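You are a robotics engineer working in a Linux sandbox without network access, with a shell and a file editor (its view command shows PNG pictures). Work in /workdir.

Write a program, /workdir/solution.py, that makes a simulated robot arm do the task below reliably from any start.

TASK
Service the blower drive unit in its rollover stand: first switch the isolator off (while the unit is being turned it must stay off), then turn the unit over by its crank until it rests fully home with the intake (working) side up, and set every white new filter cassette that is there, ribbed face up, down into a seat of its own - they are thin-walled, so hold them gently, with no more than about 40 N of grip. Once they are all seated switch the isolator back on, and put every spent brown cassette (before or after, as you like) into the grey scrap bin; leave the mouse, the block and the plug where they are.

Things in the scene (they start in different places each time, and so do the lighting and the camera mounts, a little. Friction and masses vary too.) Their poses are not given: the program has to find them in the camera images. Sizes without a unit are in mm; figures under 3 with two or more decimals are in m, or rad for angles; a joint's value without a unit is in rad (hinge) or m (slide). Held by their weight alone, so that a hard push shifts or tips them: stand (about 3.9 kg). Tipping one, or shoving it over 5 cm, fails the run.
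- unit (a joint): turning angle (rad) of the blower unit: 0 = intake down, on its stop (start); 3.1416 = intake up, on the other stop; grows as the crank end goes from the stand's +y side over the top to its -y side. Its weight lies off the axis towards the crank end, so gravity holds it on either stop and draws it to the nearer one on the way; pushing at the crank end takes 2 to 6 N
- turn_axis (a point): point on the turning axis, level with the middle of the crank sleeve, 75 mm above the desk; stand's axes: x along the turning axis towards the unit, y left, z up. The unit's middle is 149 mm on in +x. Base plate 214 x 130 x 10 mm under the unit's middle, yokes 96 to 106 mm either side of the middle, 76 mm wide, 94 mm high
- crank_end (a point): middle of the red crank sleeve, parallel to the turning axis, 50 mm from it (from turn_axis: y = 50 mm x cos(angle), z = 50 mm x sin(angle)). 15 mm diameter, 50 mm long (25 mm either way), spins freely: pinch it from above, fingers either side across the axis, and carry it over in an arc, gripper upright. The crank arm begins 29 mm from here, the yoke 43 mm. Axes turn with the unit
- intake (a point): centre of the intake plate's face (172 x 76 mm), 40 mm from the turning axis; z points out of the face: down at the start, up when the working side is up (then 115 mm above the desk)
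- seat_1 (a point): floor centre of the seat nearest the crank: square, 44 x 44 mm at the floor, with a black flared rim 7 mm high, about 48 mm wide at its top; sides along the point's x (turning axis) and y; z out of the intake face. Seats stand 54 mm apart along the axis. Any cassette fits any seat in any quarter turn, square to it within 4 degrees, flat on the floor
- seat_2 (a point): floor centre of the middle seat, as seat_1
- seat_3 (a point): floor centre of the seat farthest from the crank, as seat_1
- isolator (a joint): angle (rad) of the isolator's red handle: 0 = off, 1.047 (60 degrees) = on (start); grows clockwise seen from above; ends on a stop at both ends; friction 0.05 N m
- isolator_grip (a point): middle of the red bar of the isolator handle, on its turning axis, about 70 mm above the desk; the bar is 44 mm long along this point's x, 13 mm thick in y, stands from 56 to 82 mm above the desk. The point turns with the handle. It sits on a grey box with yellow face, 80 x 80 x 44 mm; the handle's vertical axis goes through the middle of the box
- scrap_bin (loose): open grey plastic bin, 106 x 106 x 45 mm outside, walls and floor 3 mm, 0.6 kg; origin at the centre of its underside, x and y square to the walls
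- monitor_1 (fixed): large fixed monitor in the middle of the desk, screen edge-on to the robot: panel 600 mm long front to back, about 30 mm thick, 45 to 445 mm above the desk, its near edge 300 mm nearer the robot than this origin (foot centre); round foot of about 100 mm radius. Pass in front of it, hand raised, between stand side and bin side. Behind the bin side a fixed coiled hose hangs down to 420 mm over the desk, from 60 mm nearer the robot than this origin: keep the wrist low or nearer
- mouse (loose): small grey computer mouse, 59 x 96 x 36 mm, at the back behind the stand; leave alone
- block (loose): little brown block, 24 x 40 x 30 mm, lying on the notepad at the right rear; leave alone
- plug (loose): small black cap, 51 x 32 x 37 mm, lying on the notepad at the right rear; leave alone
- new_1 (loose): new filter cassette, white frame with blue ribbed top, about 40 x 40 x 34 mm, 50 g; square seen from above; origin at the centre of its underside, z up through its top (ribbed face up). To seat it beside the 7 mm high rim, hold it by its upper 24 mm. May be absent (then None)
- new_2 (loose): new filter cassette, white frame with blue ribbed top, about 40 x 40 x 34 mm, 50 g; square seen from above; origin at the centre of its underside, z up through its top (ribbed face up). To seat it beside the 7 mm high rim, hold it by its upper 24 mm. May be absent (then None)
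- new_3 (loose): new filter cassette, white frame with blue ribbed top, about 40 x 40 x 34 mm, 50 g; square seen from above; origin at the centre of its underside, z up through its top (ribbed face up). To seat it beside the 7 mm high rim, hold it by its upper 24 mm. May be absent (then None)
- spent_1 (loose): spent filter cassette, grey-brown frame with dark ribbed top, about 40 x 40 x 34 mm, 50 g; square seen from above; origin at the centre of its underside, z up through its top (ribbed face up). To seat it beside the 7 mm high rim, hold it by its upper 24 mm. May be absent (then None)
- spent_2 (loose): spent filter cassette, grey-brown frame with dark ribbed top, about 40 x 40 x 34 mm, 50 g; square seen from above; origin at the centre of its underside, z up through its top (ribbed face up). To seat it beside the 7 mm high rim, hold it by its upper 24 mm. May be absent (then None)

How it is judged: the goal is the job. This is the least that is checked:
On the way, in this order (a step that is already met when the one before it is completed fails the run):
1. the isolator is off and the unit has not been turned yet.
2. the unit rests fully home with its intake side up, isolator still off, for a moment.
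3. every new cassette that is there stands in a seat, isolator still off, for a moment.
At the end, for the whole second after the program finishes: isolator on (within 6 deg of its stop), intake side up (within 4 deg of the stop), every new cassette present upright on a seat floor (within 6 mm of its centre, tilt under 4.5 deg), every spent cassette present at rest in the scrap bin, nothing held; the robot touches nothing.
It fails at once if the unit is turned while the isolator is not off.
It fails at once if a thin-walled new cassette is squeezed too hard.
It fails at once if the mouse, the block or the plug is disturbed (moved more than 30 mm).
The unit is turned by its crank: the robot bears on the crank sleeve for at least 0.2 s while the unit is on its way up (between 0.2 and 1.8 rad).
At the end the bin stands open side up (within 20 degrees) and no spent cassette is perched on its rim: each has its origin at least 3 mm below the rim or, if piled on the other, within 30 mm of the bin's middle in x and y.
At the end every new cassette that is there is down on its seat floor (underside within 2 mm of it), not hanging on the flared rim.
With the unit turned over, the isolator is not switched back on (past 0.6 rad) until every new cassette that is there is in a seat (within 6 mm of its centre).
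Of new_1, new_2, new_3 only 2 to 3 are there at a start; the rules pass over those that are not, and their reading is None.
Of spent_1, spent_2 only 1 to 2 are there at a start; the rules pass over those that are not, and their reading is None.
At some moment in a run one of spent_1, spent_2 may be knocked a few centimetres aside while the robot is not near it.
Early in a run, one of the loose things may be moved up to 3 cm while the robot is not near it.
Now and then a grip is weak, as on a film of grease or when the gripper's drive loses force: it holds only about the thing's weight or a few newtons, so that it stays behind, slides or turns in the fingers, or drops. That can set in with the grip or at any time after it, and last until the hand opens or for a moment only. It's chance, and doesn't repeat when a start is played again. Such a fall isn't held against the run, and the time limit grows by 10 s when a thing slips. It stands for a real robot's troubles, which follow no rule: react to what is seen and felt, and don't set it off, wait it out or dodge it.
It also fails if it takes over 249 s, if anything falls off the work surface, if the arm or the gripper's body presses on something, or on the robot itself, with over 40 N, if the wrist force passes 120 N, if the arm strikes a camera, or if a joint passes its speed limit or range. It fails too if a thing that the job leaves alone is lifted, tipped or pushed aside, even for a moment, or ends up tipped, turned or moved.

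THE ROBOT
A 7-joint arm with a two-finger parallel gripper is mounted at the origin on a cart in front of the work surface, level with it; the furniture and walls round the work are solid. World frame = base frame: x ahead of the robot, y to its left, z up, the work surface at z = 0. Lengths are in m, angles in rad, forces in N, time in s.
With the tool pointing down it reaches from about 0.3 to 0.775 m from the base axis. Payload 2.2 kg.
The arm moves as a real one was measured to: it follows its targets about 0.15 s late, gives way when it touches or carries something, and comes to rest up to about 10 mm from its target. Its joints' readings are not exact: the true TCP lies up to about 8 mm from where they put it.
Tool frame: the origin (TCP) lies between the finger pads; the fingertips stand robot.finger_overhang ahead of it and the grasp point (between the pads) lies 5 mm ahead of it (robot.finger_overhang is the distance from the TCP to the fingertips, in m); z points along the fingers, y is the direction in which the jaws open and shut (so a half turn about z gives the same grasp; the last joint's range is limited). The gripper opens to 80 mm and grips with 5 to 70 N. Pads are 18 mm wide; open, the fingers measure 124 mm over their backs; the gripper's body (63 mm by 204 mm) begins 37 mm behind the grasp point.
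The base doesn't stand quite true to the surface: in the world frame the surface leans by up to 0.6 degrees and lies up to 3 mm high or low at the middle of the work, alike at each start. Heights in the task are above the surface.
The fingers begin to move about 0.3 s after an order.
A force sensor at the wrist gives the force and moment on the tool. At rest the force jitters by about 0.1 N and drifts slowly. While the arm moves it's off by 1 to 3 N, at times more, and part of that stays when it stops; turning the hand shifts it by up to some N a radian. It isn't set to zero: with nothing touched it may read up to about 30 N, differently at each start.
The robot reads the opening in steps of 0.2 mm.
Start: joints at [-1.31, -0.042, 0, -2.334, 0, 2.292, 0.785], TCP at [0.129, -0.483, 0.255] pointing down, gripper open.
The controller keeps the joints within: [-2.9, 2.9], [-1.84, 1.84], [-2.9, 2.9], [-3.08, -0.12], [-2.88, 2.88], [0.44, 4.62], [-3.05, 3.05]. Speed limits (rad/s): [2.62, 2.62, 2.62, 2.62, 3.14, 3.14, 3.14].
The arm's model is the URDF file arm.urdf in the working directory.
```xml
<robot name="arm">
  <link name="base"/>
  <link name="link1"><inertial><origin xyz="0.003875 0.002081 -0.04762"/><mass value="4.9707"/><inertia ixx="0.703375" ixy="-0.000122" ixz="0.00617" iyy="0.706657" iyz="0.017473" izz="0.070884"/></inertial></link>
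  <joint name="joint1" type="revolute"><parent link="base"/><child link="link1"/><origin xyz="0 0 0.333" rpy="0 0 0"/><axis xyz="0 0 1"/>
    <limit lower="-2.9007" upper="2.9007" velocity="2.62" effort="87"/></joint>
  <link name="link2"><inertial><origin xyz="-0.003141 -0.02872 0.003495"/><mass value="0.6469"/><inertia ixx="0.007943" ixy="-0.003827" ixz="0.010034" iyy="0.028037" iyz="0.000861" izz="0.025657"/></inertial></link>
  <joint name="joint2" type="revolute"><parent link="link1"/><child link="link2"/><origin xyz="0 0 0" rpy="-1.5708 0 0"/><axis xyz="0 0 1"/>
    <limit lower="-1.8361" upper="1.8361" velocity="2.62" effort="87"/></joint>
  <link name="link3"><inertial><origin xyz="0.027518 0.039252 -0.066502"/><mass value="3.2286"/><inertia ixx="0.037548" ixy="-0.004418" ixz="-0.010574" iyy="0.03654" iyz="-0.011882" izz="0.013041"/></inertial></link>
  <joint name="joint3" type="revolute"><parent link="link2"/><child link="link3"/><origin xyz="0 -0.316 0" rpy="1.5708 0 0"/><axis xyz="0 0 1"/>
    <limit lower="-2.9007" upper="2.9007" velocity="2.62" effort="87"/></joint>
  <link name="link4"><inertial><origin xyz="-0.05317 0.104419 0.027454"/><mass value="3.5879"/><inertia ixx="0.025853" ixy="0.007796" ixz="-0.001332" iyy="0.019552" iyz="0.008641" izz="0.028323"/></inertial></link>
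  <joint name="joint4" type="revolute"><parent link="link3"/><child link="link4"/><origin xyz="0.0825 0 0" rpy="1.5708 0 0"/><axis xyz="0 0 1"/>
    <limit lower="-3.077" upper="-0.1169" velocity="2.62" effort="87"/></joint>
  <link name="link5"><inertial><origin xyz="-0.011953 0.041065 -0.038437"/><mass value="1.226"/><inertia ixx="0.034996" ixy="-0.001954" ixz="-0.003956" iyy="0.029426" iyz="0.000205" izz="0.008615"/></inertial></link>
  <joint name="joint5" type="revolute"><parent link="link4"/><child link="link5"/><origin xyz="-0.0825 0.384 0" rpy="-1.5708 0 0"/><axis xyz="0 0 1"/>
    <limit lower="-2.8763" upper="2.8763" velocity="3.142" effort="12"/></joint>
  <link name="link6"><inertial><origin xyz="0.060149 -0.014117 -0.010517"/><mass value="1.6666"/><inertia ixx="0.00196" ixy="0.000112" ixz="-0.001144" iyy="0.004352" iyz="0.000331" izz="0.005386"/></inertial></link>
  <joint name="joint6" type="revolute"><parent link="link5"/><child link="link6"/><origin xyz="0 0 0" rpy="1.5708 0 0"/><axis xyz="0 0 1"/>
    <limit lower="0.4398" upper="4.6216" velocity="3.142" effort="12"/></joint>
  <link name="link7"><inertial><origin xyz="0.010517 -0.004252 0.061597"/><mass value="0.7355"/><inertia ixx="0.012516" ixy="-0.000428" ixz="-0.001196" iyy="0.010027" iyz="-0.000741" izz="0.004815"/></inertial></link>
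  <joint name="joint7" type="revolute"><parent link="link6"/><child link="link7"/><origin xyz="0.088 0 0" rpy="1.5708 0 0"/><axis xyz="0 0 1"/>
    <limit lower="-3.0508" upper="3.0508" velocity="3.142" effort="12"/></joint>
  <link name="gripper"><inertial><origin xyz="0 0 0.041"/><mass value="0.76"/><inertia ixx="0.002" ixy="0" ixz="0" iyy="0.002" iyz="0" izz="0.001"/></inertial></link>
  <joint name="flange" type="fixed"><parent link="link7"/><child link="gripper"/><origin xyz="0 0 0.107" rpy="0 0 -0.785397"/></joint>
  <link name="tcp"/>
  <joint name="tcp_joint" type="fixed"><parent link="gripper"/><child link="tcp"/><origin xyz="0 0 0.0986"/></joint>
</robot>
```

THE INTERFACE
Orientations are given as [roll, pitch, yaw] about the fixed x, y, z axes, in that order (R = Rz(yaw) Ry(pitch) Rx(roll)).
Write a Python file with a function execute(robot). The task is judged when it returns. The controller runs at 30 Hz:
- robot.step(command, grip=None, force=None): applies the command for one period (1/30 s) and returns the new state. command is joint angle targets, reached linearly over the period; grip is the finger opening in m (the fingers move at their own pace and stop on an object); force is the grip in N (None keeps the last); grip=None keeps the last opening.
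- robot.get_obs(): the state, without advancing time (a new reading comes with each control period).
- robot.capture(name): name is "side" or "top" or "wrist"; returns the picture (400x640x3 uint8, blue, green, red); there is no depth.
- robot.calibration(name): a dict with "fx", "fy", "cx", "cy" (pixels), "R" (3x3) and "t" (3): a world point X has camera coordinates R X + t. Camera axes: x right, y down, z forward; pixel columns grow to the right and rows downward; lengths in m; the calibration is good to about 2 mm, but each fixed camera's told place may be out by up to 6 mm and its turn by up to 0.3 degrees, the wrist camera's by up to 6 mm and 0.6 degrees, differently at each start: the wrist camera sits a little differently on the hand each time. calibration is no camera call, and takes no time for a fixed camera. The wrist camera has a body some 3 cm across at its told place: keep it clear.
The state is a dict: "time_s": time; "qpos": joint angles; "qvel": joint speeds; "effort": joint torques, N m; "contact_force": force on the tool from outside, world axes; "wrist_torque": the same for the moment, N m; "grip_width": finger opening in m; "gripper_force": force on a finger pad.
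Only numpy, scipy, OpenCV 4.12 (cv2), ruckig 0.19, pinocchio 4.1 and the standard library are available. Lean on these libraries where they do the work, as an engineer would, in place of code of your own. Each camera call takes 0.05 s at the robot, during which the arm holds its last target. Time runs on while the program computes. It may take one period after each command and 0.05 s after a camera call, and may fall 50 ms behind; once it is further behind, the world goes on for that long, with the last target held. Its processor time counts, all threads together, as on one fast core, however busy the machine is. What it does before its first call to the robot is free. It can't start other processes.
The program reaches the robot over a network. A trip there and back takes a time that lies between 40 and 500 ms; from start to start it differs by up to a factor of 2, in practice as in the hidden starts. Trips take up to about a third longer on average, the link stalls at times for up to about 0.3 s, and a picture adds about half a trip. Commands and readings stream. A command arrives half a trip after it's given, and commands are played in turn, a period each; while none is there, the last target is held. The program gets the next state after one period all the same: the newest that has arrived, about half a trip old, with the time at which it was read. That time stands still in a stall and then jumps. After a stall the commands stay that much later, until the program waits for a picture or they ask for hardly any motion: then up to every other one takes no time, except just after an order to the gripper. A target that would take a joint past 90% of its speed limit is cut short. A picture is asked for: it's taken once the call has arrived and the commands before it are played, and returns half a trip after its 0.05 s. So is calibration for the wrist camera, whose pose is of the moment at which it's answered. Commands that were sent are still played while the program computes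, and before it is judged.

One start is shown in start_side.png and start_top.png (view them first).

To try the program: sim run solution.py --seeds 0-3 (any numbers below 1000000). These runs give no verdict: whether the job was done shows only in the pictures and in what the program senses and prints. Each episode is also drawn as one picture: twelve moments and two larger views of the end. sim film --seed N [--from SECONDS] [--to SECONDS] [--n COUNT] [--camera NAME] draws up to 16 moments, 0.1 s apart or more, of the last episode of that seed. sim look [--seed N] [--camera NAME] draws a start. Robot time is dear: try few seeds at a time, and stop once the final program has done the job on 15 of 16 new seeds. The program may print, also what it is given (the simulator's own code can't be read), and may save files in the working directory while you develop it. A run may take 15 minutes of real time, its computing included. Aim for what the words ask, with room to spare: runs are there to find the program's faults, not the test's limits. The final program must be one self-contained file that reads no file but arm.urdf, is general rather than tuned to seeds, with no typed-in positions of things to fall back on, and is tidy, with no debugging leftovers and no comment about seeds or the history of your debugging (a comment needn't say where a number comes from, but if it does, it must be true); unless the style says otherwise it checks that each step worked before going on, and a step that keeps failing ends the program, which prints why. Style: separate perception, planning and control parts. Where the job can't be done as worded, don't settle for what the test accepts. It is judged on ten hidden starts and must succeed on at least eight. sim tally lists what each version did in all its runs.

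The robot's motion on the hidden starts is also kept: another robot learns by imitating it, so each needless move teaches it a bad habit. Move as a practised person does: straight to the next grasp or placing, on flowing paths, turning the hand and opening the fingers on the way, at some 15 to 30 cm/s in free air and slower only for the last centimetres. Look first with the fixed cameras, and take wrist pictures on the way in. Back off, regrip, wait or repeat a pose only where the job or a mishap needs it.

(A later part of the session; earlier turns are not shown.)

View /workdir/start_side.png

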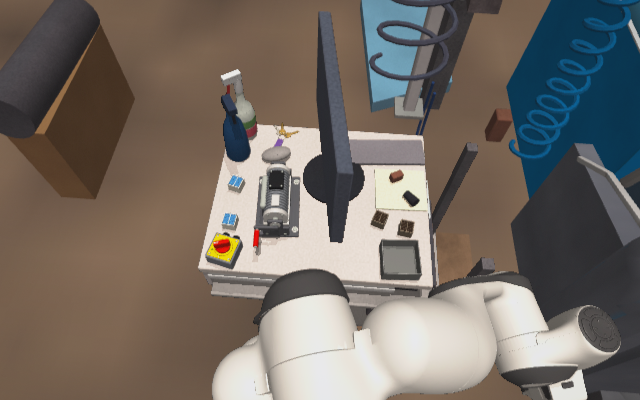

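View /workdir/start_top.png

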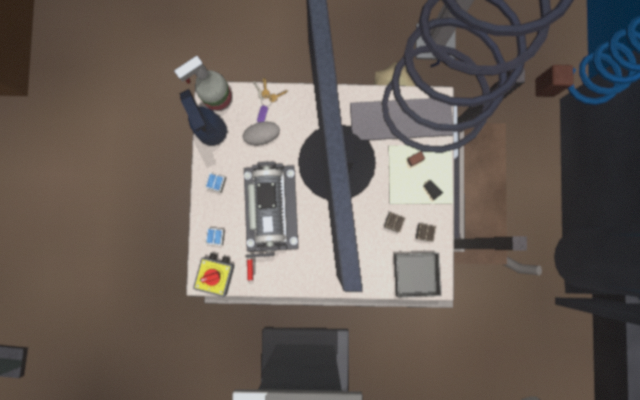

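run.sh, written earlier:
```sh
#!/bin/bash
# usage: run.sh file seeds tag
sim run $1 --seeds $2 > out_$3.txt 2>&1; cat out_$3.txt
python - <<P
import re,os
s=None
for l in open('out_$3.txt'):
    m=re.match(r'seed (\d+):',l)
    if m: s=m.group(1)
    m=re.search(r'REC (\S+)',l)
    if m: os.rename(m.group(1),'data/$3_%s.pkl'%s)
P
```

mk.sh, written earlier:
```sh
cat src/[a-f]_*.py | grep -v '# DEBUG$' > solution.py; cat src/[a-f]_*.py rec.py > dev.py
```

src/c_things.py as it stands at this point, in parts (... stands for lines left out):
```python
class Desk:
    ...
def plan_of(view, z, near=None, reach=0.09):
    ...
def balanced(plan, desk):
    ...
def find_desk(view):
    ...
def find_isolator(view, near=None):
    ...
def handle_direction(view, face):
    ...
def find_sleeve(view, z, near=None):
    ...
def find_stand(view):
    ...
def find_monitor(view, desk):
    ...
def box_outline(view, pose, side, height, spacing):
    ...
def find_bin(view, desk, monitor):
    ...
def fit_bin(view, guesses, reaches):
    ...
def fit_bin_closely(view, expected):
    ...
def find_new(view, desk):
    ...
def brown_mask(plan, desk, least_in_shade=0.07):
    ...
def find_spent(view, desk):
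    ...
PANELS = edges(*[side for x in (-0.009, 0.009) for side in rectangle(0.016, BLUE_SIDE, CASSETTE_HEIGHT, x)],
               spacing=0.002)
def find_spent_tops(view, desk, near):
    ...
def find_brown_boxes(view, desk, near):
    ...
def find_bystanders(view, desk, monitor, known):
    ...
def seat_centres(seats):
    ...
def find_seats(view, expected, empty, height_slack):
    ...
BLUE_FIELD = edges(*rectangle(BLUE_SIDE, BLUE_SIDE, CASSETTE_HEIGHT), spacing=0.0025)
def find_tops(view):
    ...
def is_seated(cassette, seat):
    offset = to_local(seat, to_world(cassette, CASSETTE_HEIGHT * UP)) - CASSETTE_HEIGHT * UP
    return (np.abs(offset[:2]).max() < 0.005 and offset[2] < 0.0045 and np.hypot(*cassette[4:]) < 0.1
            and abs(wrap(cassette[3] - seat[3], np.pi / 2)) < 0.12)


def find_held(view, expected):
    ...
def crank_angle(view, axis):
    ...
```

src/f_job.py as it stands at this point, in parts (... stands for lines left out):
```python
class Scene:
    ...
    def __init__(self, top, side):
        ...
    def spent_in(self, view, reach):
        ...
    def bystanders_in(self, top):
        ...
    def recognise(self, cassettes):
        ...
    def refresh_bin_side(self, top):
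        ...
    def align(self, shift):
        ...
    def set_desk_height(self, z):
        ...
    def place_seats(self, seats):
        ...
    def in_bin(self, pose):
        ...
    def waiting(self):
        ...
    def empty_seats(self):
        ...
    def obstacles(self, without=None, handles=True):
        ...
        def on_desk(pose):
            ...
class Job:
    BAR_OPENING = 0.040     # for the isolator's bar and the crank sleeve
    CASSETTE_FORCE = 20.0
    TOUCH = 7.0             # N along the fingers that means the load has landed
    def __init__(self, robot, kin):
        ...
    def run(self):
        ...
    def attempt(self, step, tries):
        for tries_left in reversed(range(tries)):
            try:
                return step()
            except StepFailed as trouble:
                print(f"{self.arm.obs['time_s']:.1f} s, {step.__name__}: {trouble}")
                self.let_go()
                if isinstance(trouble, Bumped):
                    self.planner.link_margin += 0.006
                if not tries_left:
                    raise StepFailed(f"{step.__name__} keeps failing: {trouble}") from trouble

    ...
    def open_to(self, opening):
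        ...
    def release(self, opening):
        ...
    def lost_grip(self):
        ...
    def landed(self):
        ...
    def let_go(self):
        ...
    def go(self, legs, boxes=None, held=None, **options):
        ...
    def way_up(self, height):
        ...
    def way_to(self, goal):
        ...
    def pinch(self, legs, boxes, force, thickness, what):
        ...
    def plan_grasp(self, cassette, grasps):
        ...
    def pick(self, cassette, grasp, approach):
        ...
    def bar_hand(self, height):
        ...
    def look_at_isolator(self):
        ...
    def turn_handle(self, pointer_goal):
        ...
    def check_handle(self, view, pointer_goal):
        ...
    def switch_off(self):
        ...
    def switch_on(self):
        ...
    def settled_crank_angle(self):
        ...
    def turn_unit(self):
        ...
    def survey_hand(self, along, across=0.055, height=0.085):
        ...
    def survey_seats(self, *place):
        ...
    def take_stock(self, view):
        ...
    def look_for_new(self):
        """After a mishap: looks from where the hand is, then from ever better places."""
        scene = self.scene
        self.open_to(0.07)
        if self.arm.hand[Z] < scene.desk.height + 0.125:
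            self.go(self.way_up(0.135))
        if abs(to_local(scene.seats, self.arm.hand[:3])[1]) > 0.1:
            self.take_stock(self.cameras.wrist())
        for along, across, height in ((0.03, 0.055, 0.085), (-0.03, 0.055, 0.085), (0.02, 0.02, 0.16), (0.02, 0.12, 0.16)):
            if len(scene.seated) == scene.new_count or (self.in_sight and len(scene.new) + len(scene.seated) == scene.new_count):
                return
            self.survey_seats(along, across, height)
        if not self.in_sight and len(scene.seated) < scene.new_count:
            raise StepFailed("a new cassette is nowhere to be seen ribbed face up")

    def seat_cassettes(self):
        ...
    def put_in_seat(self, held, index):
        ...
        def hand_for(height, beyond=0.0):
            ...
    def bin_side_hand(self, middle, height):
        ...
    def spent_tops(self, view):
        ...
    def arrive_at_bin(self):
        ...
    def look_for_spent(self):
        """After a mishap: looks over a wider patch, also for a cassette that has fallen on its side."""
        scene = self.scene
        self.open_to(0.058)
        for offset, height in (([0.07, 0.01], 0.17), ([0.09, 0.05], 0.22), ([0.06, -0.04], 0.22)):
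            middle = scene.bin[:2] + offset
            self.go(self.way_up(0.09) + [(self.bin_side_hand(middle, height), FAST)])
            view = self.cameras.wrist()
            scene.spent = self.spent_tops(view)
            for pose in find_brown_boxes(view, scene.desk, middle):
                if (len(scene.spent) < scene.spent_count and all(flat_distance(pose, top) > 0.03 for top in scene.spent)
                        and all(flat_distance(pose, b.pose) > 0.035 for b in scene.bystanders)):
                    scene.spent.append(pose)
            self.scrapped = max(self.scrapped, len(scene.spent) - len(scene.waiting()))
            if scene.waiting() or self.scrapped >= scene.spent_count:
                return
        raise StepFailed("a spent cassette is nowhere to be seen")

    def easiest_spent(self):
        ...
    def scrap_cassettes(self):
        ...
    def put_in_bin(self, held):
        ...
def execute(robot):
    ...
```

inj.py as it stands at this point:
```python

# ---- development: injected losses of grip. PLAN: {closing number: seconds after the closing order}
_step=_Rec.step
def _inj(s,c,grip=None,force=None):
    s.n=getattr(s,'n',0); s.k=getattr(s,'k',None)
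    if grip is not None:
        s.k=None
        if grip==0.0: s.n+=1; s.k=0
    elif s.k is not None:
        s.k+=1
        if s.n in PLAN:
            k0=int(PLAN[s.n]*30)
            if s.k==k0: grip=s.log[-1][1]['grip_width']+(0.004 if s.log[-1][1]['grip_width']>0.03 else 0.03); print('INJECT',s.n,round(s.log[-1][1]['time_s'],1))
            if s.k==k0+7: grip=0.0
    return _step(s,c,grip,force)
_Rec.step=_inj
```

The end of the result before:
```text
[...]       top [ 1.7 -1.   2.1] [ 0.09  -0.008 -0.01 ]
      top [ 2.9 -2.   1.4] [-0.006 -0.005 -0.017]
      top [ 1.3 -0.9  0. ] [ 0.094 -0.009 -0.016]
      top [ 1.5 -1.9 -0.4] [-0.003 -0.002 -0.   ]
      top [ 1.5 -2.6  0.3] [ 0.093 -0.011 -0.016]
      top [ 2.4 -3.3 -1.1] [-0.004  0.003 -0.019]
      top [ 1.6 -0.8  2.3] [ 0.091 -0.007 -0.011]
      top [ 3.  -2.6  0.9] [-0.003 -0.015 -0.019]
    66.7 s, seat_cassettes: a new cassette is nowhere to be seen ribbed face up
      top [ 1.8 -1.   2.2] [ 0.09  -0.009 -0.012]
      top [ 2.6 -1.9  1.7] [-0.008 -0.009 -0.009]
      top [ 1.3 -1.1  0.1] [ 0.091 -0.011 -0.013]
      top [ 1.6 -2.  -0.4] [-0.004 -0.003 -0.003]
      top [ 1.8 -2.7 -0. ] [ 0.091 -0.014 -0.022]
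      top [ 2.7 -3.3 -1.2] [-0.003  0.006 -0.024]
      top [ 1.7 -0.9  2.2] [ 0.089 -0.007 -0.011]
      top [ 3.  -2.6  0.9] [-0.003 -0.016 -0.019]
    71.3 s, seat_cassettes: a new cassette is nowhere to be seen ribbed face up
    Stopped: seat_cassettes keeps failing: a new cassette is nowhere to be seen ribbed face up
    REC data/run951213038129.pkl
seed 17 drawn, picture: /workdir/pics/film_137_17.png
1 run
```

```bash
cd /workdir && grep "seats \[ \?0.[56]" out_i1.txt; python an.py i1_16 "[1,4,5,7,8,9]" 9 28
```

View /workdir/pics/film_137_17.png

View /workdir/pics/b.png

View /workdir/pics/film_136_16.png

```text
      seats [0.6111 0.1024 0.1255 0.0772] [1, 2]
      seats [0.6111 0.1024 0.1255 0.0772] []
      seats [0.6114 0.1029 0.1255 0.0805] [1, 2]
      seats [0.6109 0.1022 0.1255 0.0845] [0, 1]
      seats [0.6109 0.1053 0.1255 0.0905] [0]
```

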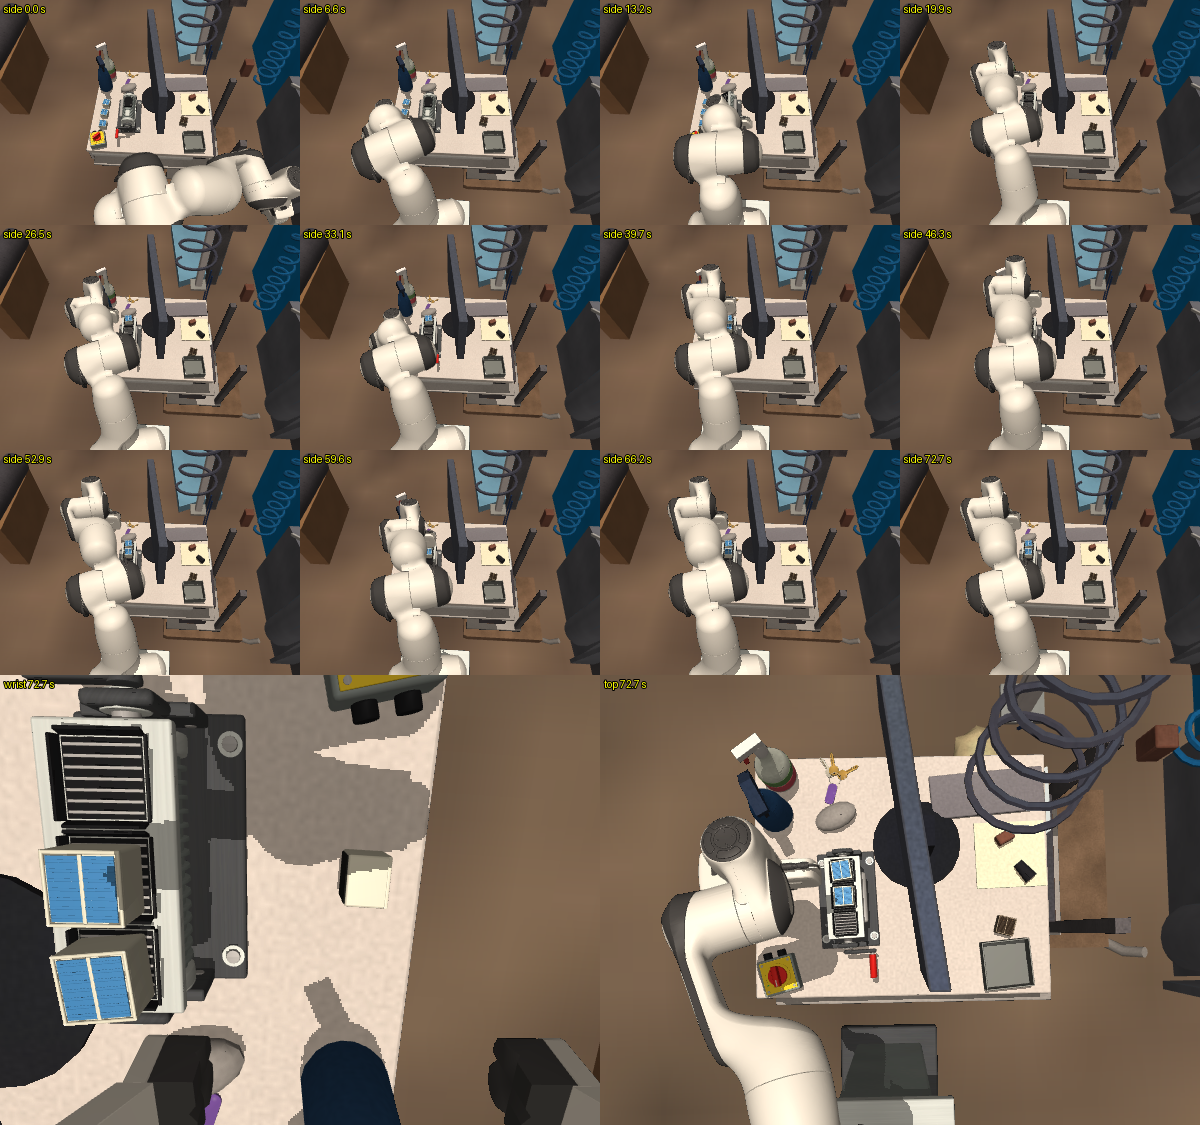

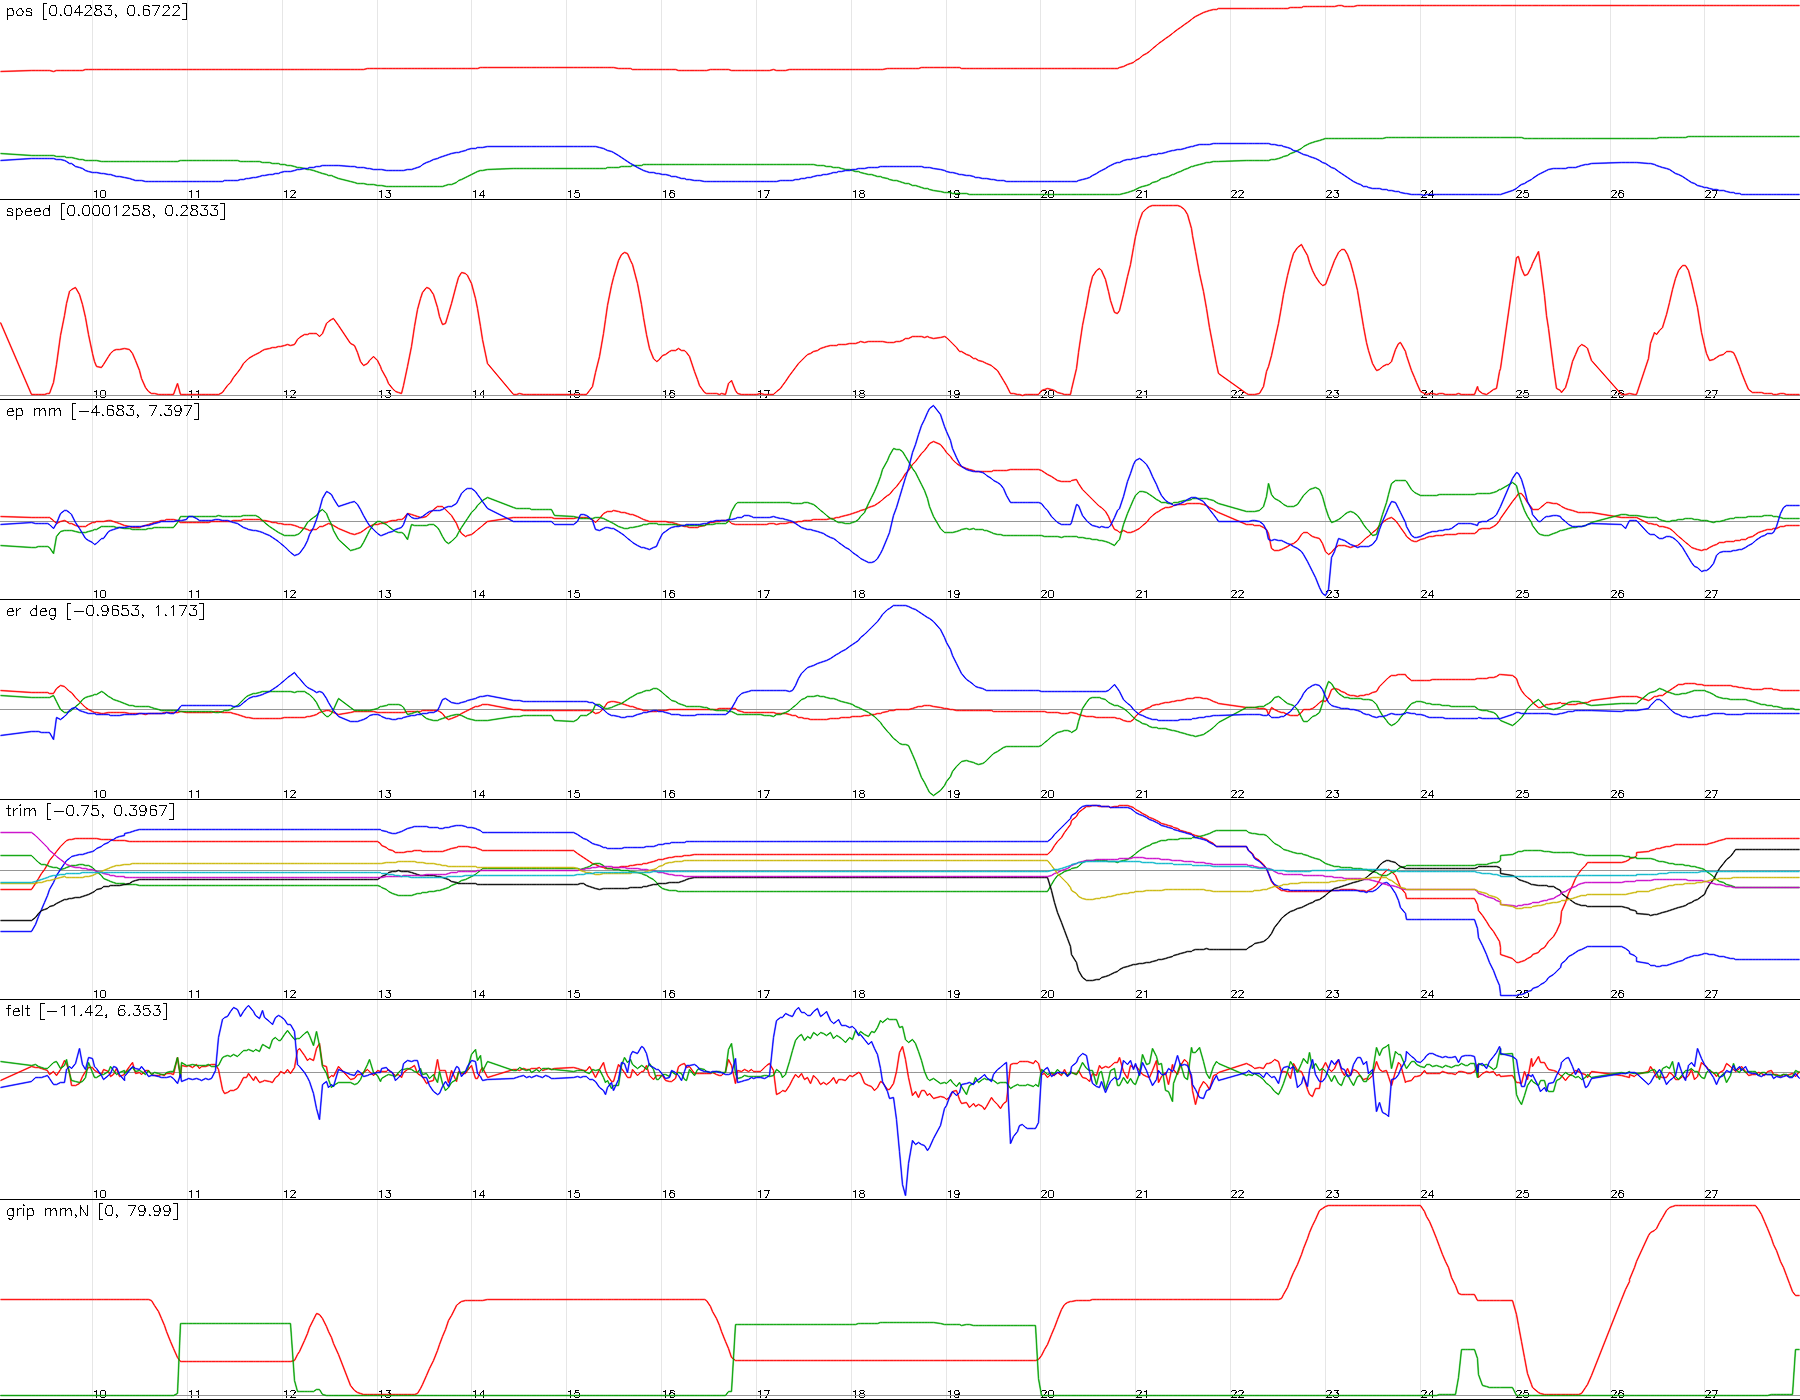

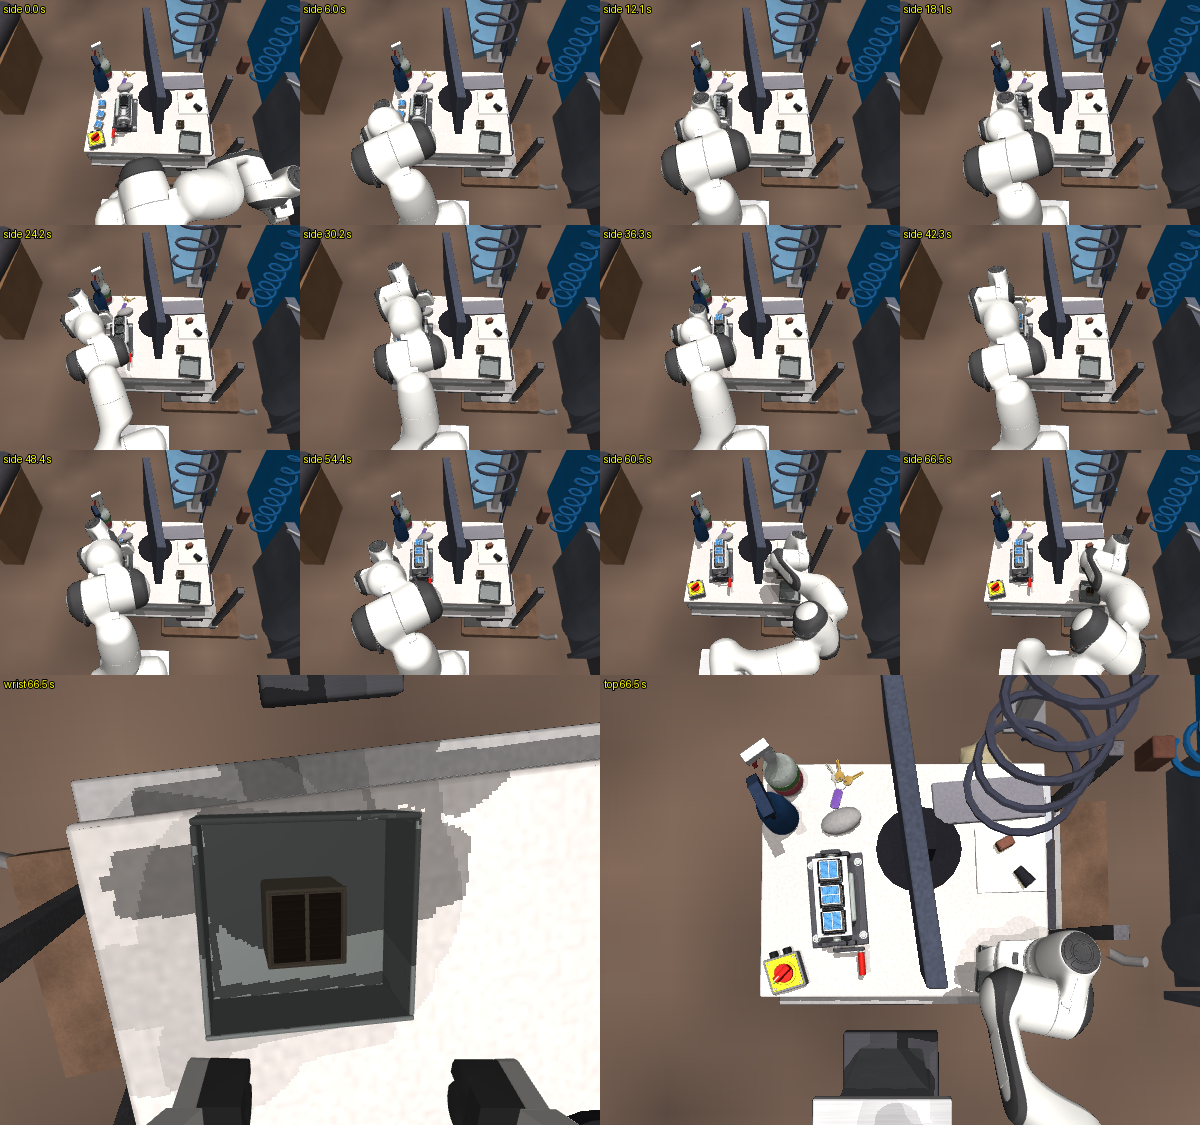

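```bash
cd /workdir && cat > t18.py <<'E'
import pickle,glob,numpy as np
n=0;G=0
for f in sorted(glob.glob('data/[ri][0-9]*_*.pkl')):
    r=pickle.load(open(f,'rb')); L=r['log']
    if len(L)<300: continue
    n+=1; i=0
    orders=[(k,l[2]) for k,l in enumerate(L) if l[2] is not None]
    for (k,g),(k2,_) in zip(orders,orders[1:]+[(len(L),None)]):
        if g!=0: continue
        F=np.array([l[1]['gripper_force'] for l in L[k:k2]]); W=np.array([l[1]['grip_width'] for l in L[k:k2]]); G+=1
        if F.max()<1: continue
        a=np.argmax(F>1)+3; low=(F[a:]<12)
        if low.any(): b=np.argmax(low); print(f[5:-4],'w',round(W[a],3),'onset',round((b+3)/30,2),'n low',low.sum(),'of',len(low),'F',F[a+b:a+b+12:2].round(1),'endW',round(W[-1],3))
print(n,G)
E
python t18.py
```

```text
i1_13 w 0.014 onset 0.17 n low 26 of 28 F [6.  1.8 1.9 1.8 3.1 0. ] endW 0.0
i1_16 w 0.014 onset 0.13 n low 26 of 27 F [6.3 1.6 1.5 1.5 2.3 0. ] endW 0.0
i1_16 w 0.042 onset 0.23 n low 19 of 23 F [8.4 3.4 3.3 3.3 3.3 3.3] endW 0.001
i2_17 w 0.013 onset 0.13 n low 14 of 23 F [0. 0. 0. 0. 0. 0.] endW 0.014
i2_17 w 0.04 onset 0.13 n low 21 of 22 F [0. 0. 0. 0. 0. 0.] endW 0.0
i2_17 w 0.04 onset 0.13 n low 20 of 21 F [0. 0. 0. 0. 0. 0.] endW 0.007
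r2_1 w 0.04 onset 0.23 n low 66 of 70 F [11.6 11.2 11.2 11.2 11.2 11.2] endW 0.04
r2_2 w 0.04 onset 0.73 n low 75 of 94 F [11.8 10.7 10.6 10.6 10.6 10.6] endW 0.04
r2_3 w 0.04 onset 0.2 n low 59 of 62 F [11.2  2.6  2.3  2.3  2.3  0. ] endW 0.0
r2_4 w 0.04 onset 0.23 n low 59 of 63 F [3.6 1.2 1.  1.  1.  0. ] endW 0.0
r3_1 w 0.043 onset 0.2 n low 7 of 10 F [11.4  2.6  2.3  2.3] endW 0.04
r3_1 w 0.041 onset 0.4 n low 3 of 91 F [10.6  4.8 20.  20.  20.  20. ] endW 0.04
r3_5 w 0.04 onset 0.23 n low 19 of 23 F [4.7 1.8 1.6 1.6 1.6 0. ] endW 0.0
r3_5 w 0.041 onset 1.77 n low 2 of 91 F [11.2 20.  20.  20.  20.  20. ] endW 0.04
r4_7 w 0.041 onset 0.2 n low 21 of 24 F [4.7 1.8 1.7 1.7 1.7 1.7] endW 0.0
r4_7 w 0.041 onset 0.2 n low 61 of 64 F [11.1 10.3 10.3 10.3 10.3 10.3] endW 0.04
r5_10 w 0.04 onset 1.83 n low 1 of 92 F [ 6.5 20.  20.  20.  20.  20. ] endW 0.04
r6_13 w 0.04 onset 2.77 n low 13 of 93 F [5.2 4.5 4.5 4.5 4.5 3.2] endW 0.04
r6_14 w 0.04 onset 1.23 n low 4 of 92 F [11.2  4.  20.  20.  20.  20. ] endW 0.04
r6_177 w 0.04 onset 0.2 n low 18 of 21 F [6.4 3.6 3.4 3.4 3.4 0. ] endW 0.001
r6_177 w 0.04 onset 1.37 n low 2 of 97 F [ 7. 20. 20. 20. 20. 20.] endW 0.04
r6_177 w 0.058 onset 0.1 n low 12 of 78 F [1.2 1.3 1.4 0.  0.  0. ] endW 0.04
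23 173
```

```bash
cd /workdir && python - <<'E'
def sub(f,a,b):
    s=open(f).read(); assert s.count(a)==1,(f,a,s.count(a)); open(f,'w').write(s.replace(a,b))
sub('src/c_things.py','''np.hypot(*cassette[4:]) < 0.1
            and abs(wrap(cassette[3] - seat[3], np.pi / 2)) < 0.12)''','''np.hypot(*cassette[4:]) < 0.075
            and abs(wrap(cassette[3] - seat[3], np.pi / 2)) < 0.07)''')
sub('src/a_head.py','''def wrap(''','''class Lost(StepFailed):
    """A full search did not find a cassette."""


def wrap(''')
f='src/f_job.py'
sub(f,'''                return step()
''','''                return step()
            except Lost:
                raise
''')
sub(f,'raise StepFailed("a new cassette is nowhere','raise Lost("a new cassette is nowhere')
sub(f,'raise StepFailed("a spent cassette is nowhere','raise Lost("a spent cassette is nowhere')
sub('inj.py','''        if grip==0.0: s.n+=1; s.k=0
''','''        if grip==0.0:
            s.n+=1; s.k=0
            if c[2]>0.8 and PLAN.get('spent'): PLAN[s.n]=PLAN['spent'].pop(0)
''')
E
sh mk.sh; (cat dev.py inj.py; echo "PLAN={1:0.55,4:2.3,'spent':[1.0,1.45]}") > devi.py; ./run.sh devi.py 17,18 i3 | grep -v "^      \(seats\|short\|held\|binsc\)"
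```

```text
seed 17: ran (74.72 s, 0.73 s of it while the program computed)
  peaks (forces smoothed over 0.04 s; joint_speed as a share of its limit): {'wrist_N': 14.34, 'joint_speed': 0.58}
  printed:
    INJECT 1 5.9
      handle 0.042
      roll 0.30000000000000004 [0.4597 0.0695 0.0834 0.0266]
      top [  22.3  135.2 -115.1] [-0.182 -0.015  0.008]
      top [   8.6  140.9 -116.6] [-0.172 -0.01   0.007]
      grasp [0.677 0.223 0.035 0.    0.    3.012 0.   ] [0.0018 0.0139 0.024 ] 0.08 [0.00525512] 0.022
      top [ 1.7 -2.2 -0. ] [-0.001 -0.003 -0.01 ]
      top [  10.4  140.8 -116.7] [-0.178 -0.009  0.002]
      grasp [0.609 0.22  0.035 0.    0.    3.022 0.   ] [0.0012 0.0099 0.024 ] 0.076 [0.00611725] 0.067
    INJECT 4 27.8
      top [ 2.   1.5 -0.1] [ 0.046 -0.002 -0.009]
      top [  -6.7  143.  -116.8] [-0.072 -0.001 -0.002]
      grasp [0.537 0.213 0.035 0.    0.    3.128 0.   ] [0.0001 0.005  0.024 ] 0.066 [0.00520941] 0.051
      top [ 1.6 -0.4 -0.2] [ 0.001  0.    -0.008]
      handle 0.01
      spent [[0.5407, -0.2875, 0.0115, 1.3132]]
      bin [ 0.4581 -0.2873  0.0105  0.0826] [ 0.0028  0.002  -0.     -0.0055] [[0.0004, -0.0102]]
      grasp [ 0.541 -0.288  0.033  0.     0.     2.884  1.1  ] [0.    0.    0.021] 0.058 [0.00574931] 0.039
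      place [0.458, -0.287, 0.039, -0.001, -0.001, 3.223, 1.1] [0.00699894]
    INJECT 7 50.7
    51.8 s, scrap_cassettes: the cassette did not reach the bin's floor in the fingers
      spent []
      grasp [ 0.59  -0.312  0.033  0.     0.3    0.975  1.1  ] [0.     0.     0.0225] 0.058 [0.00707716] 0.067
    56.0 s, scrap_cassettes: the fingers shut to 34 mm on a cassette
      spent []
      grasp [ 0.594 -0.313  0.032  0.     0.15   0.987  1.1  ] [0.     0.     0.0218] 0.058 [0.00681011] 0.074
    60.6 s, scrap_cassettes: the fingers shut to 34 mm on a cassette
      spent []
      grasp [ 0.598 -0.315  0.032  0.     0.15   1.007  1.1  ] [0.     0.     0.0217] 0.05 [0.0070174] 0.074
    64.8 s, scrap_cassettes: the fingers shut to 34 mm on a cassette
      spent []
      grasp [ 0.602 -0.316  0.032  0.     0.15   2.594  1.1  ] [0.     0.     0.0217] 0.058 [0.01190173] 0.067
      place [0.458, -0.287, 0.04, -0.001, 0.151, 3.223, 1.1] [0.00699894]
      spent []
    REC data/run82878340366.pkl
seed 18: ran (59.77 s, 0.48 s of it while the program computed)
  peaks (forces smoothed over 0.04 s; joint_speed as a share of its limit): {'wrist_N': 15.06, 'joint_speed': 0.69}
  printed:
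    INJECT 1 6.0
      handle 0.035
      roll 0.30000000000000004 [0.4562 0.0714 0.0834 0.0414]
      top [  27.7  141.  -115.7] [ 0.07  -0.006 -0.01 ]
      top [  12.   134.8 -117. ] [ 0.157 -0.004 -0.003]
      top [  -2.2  145.4 -117.1] [-0.144 -0.013  0.003]
      grasp [0.675 0.229 0.035 0.    0.    3.267 0.   ] [-0.0013  0.0099  0.024 ] 0.076 [0.00897884] 0.028
      top [ 1.5 -1.2 -0.1] [ 0.    -0.009 -0.016]
      top [  13.4  134.4 -117.2] [ 0.151 -0.004  0.   ]
      grasp [0.604 0.222 0.035 0.    0.22  3.353 0.   ] [-0.0029  0.0137  0.024 ] 0.08 [0.00537685] 0.046
    INJECT 4 27.5
      top [ 1.9 -2.4 -0.6] [-0.003 -0.014 -0.015]
      top [  -0.5  146.3 -117.7] [-0.15  -0.02  -0.002]
      grasp [0.539 0.22  0.035 0.    0.1   3.053 0.   ] [0.0004 0.005  0.024 ] 0.066 [0.00565287] 0.064
      top [ 1.5 -1.5 -0.4] [-0.005 -0.004 -0.01 ]
      handle 0.017
      spent [[0.6045, -0.3314, 0.0104, 1.6327]]
      bin [ 0.4534 -0.3108  0.0109 -0.0073] [-0.0052 -0.0014 -0.      0.0098] [[0.0005, -0.0124]]
      grasp [ 0.604 -0.331  0.032  0.     0.15   0.062  1.1  ] [0.     0.     0.0218] 0.058 [0.0114397] 0.076
      place [0.454, -0.311, 0.04, -0.004, 0.147, -0.007, 1.1] [0.00699906]
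    INJECT 7 49.8
    51.0 s, scrap_cassettes: the cassette did not reach the bin's floor in the fingers
      spent []
      grasp [ 0.608 -0.283  0.033  0.     0.3    1.218  1.1  ] [0.     0.     0.0225] 0.058 [0.00640471] 0.069
      place [0.453, -0.311, 0.041, -0.0, 0.299, 1.564, 1.1] [0.00699906]
    INJECT 8 55.7
    56.8 s, scrap_cassettes: the cassette did not reach the bin's floor in the fingers
      spent []
    REC data/run73940201553.pkl
seed 17 drawn, picture: /workdir/pics/film_139_17.png
seed 18 drawn, picture: /workdir/pics/film_139_18.png
2 run
```

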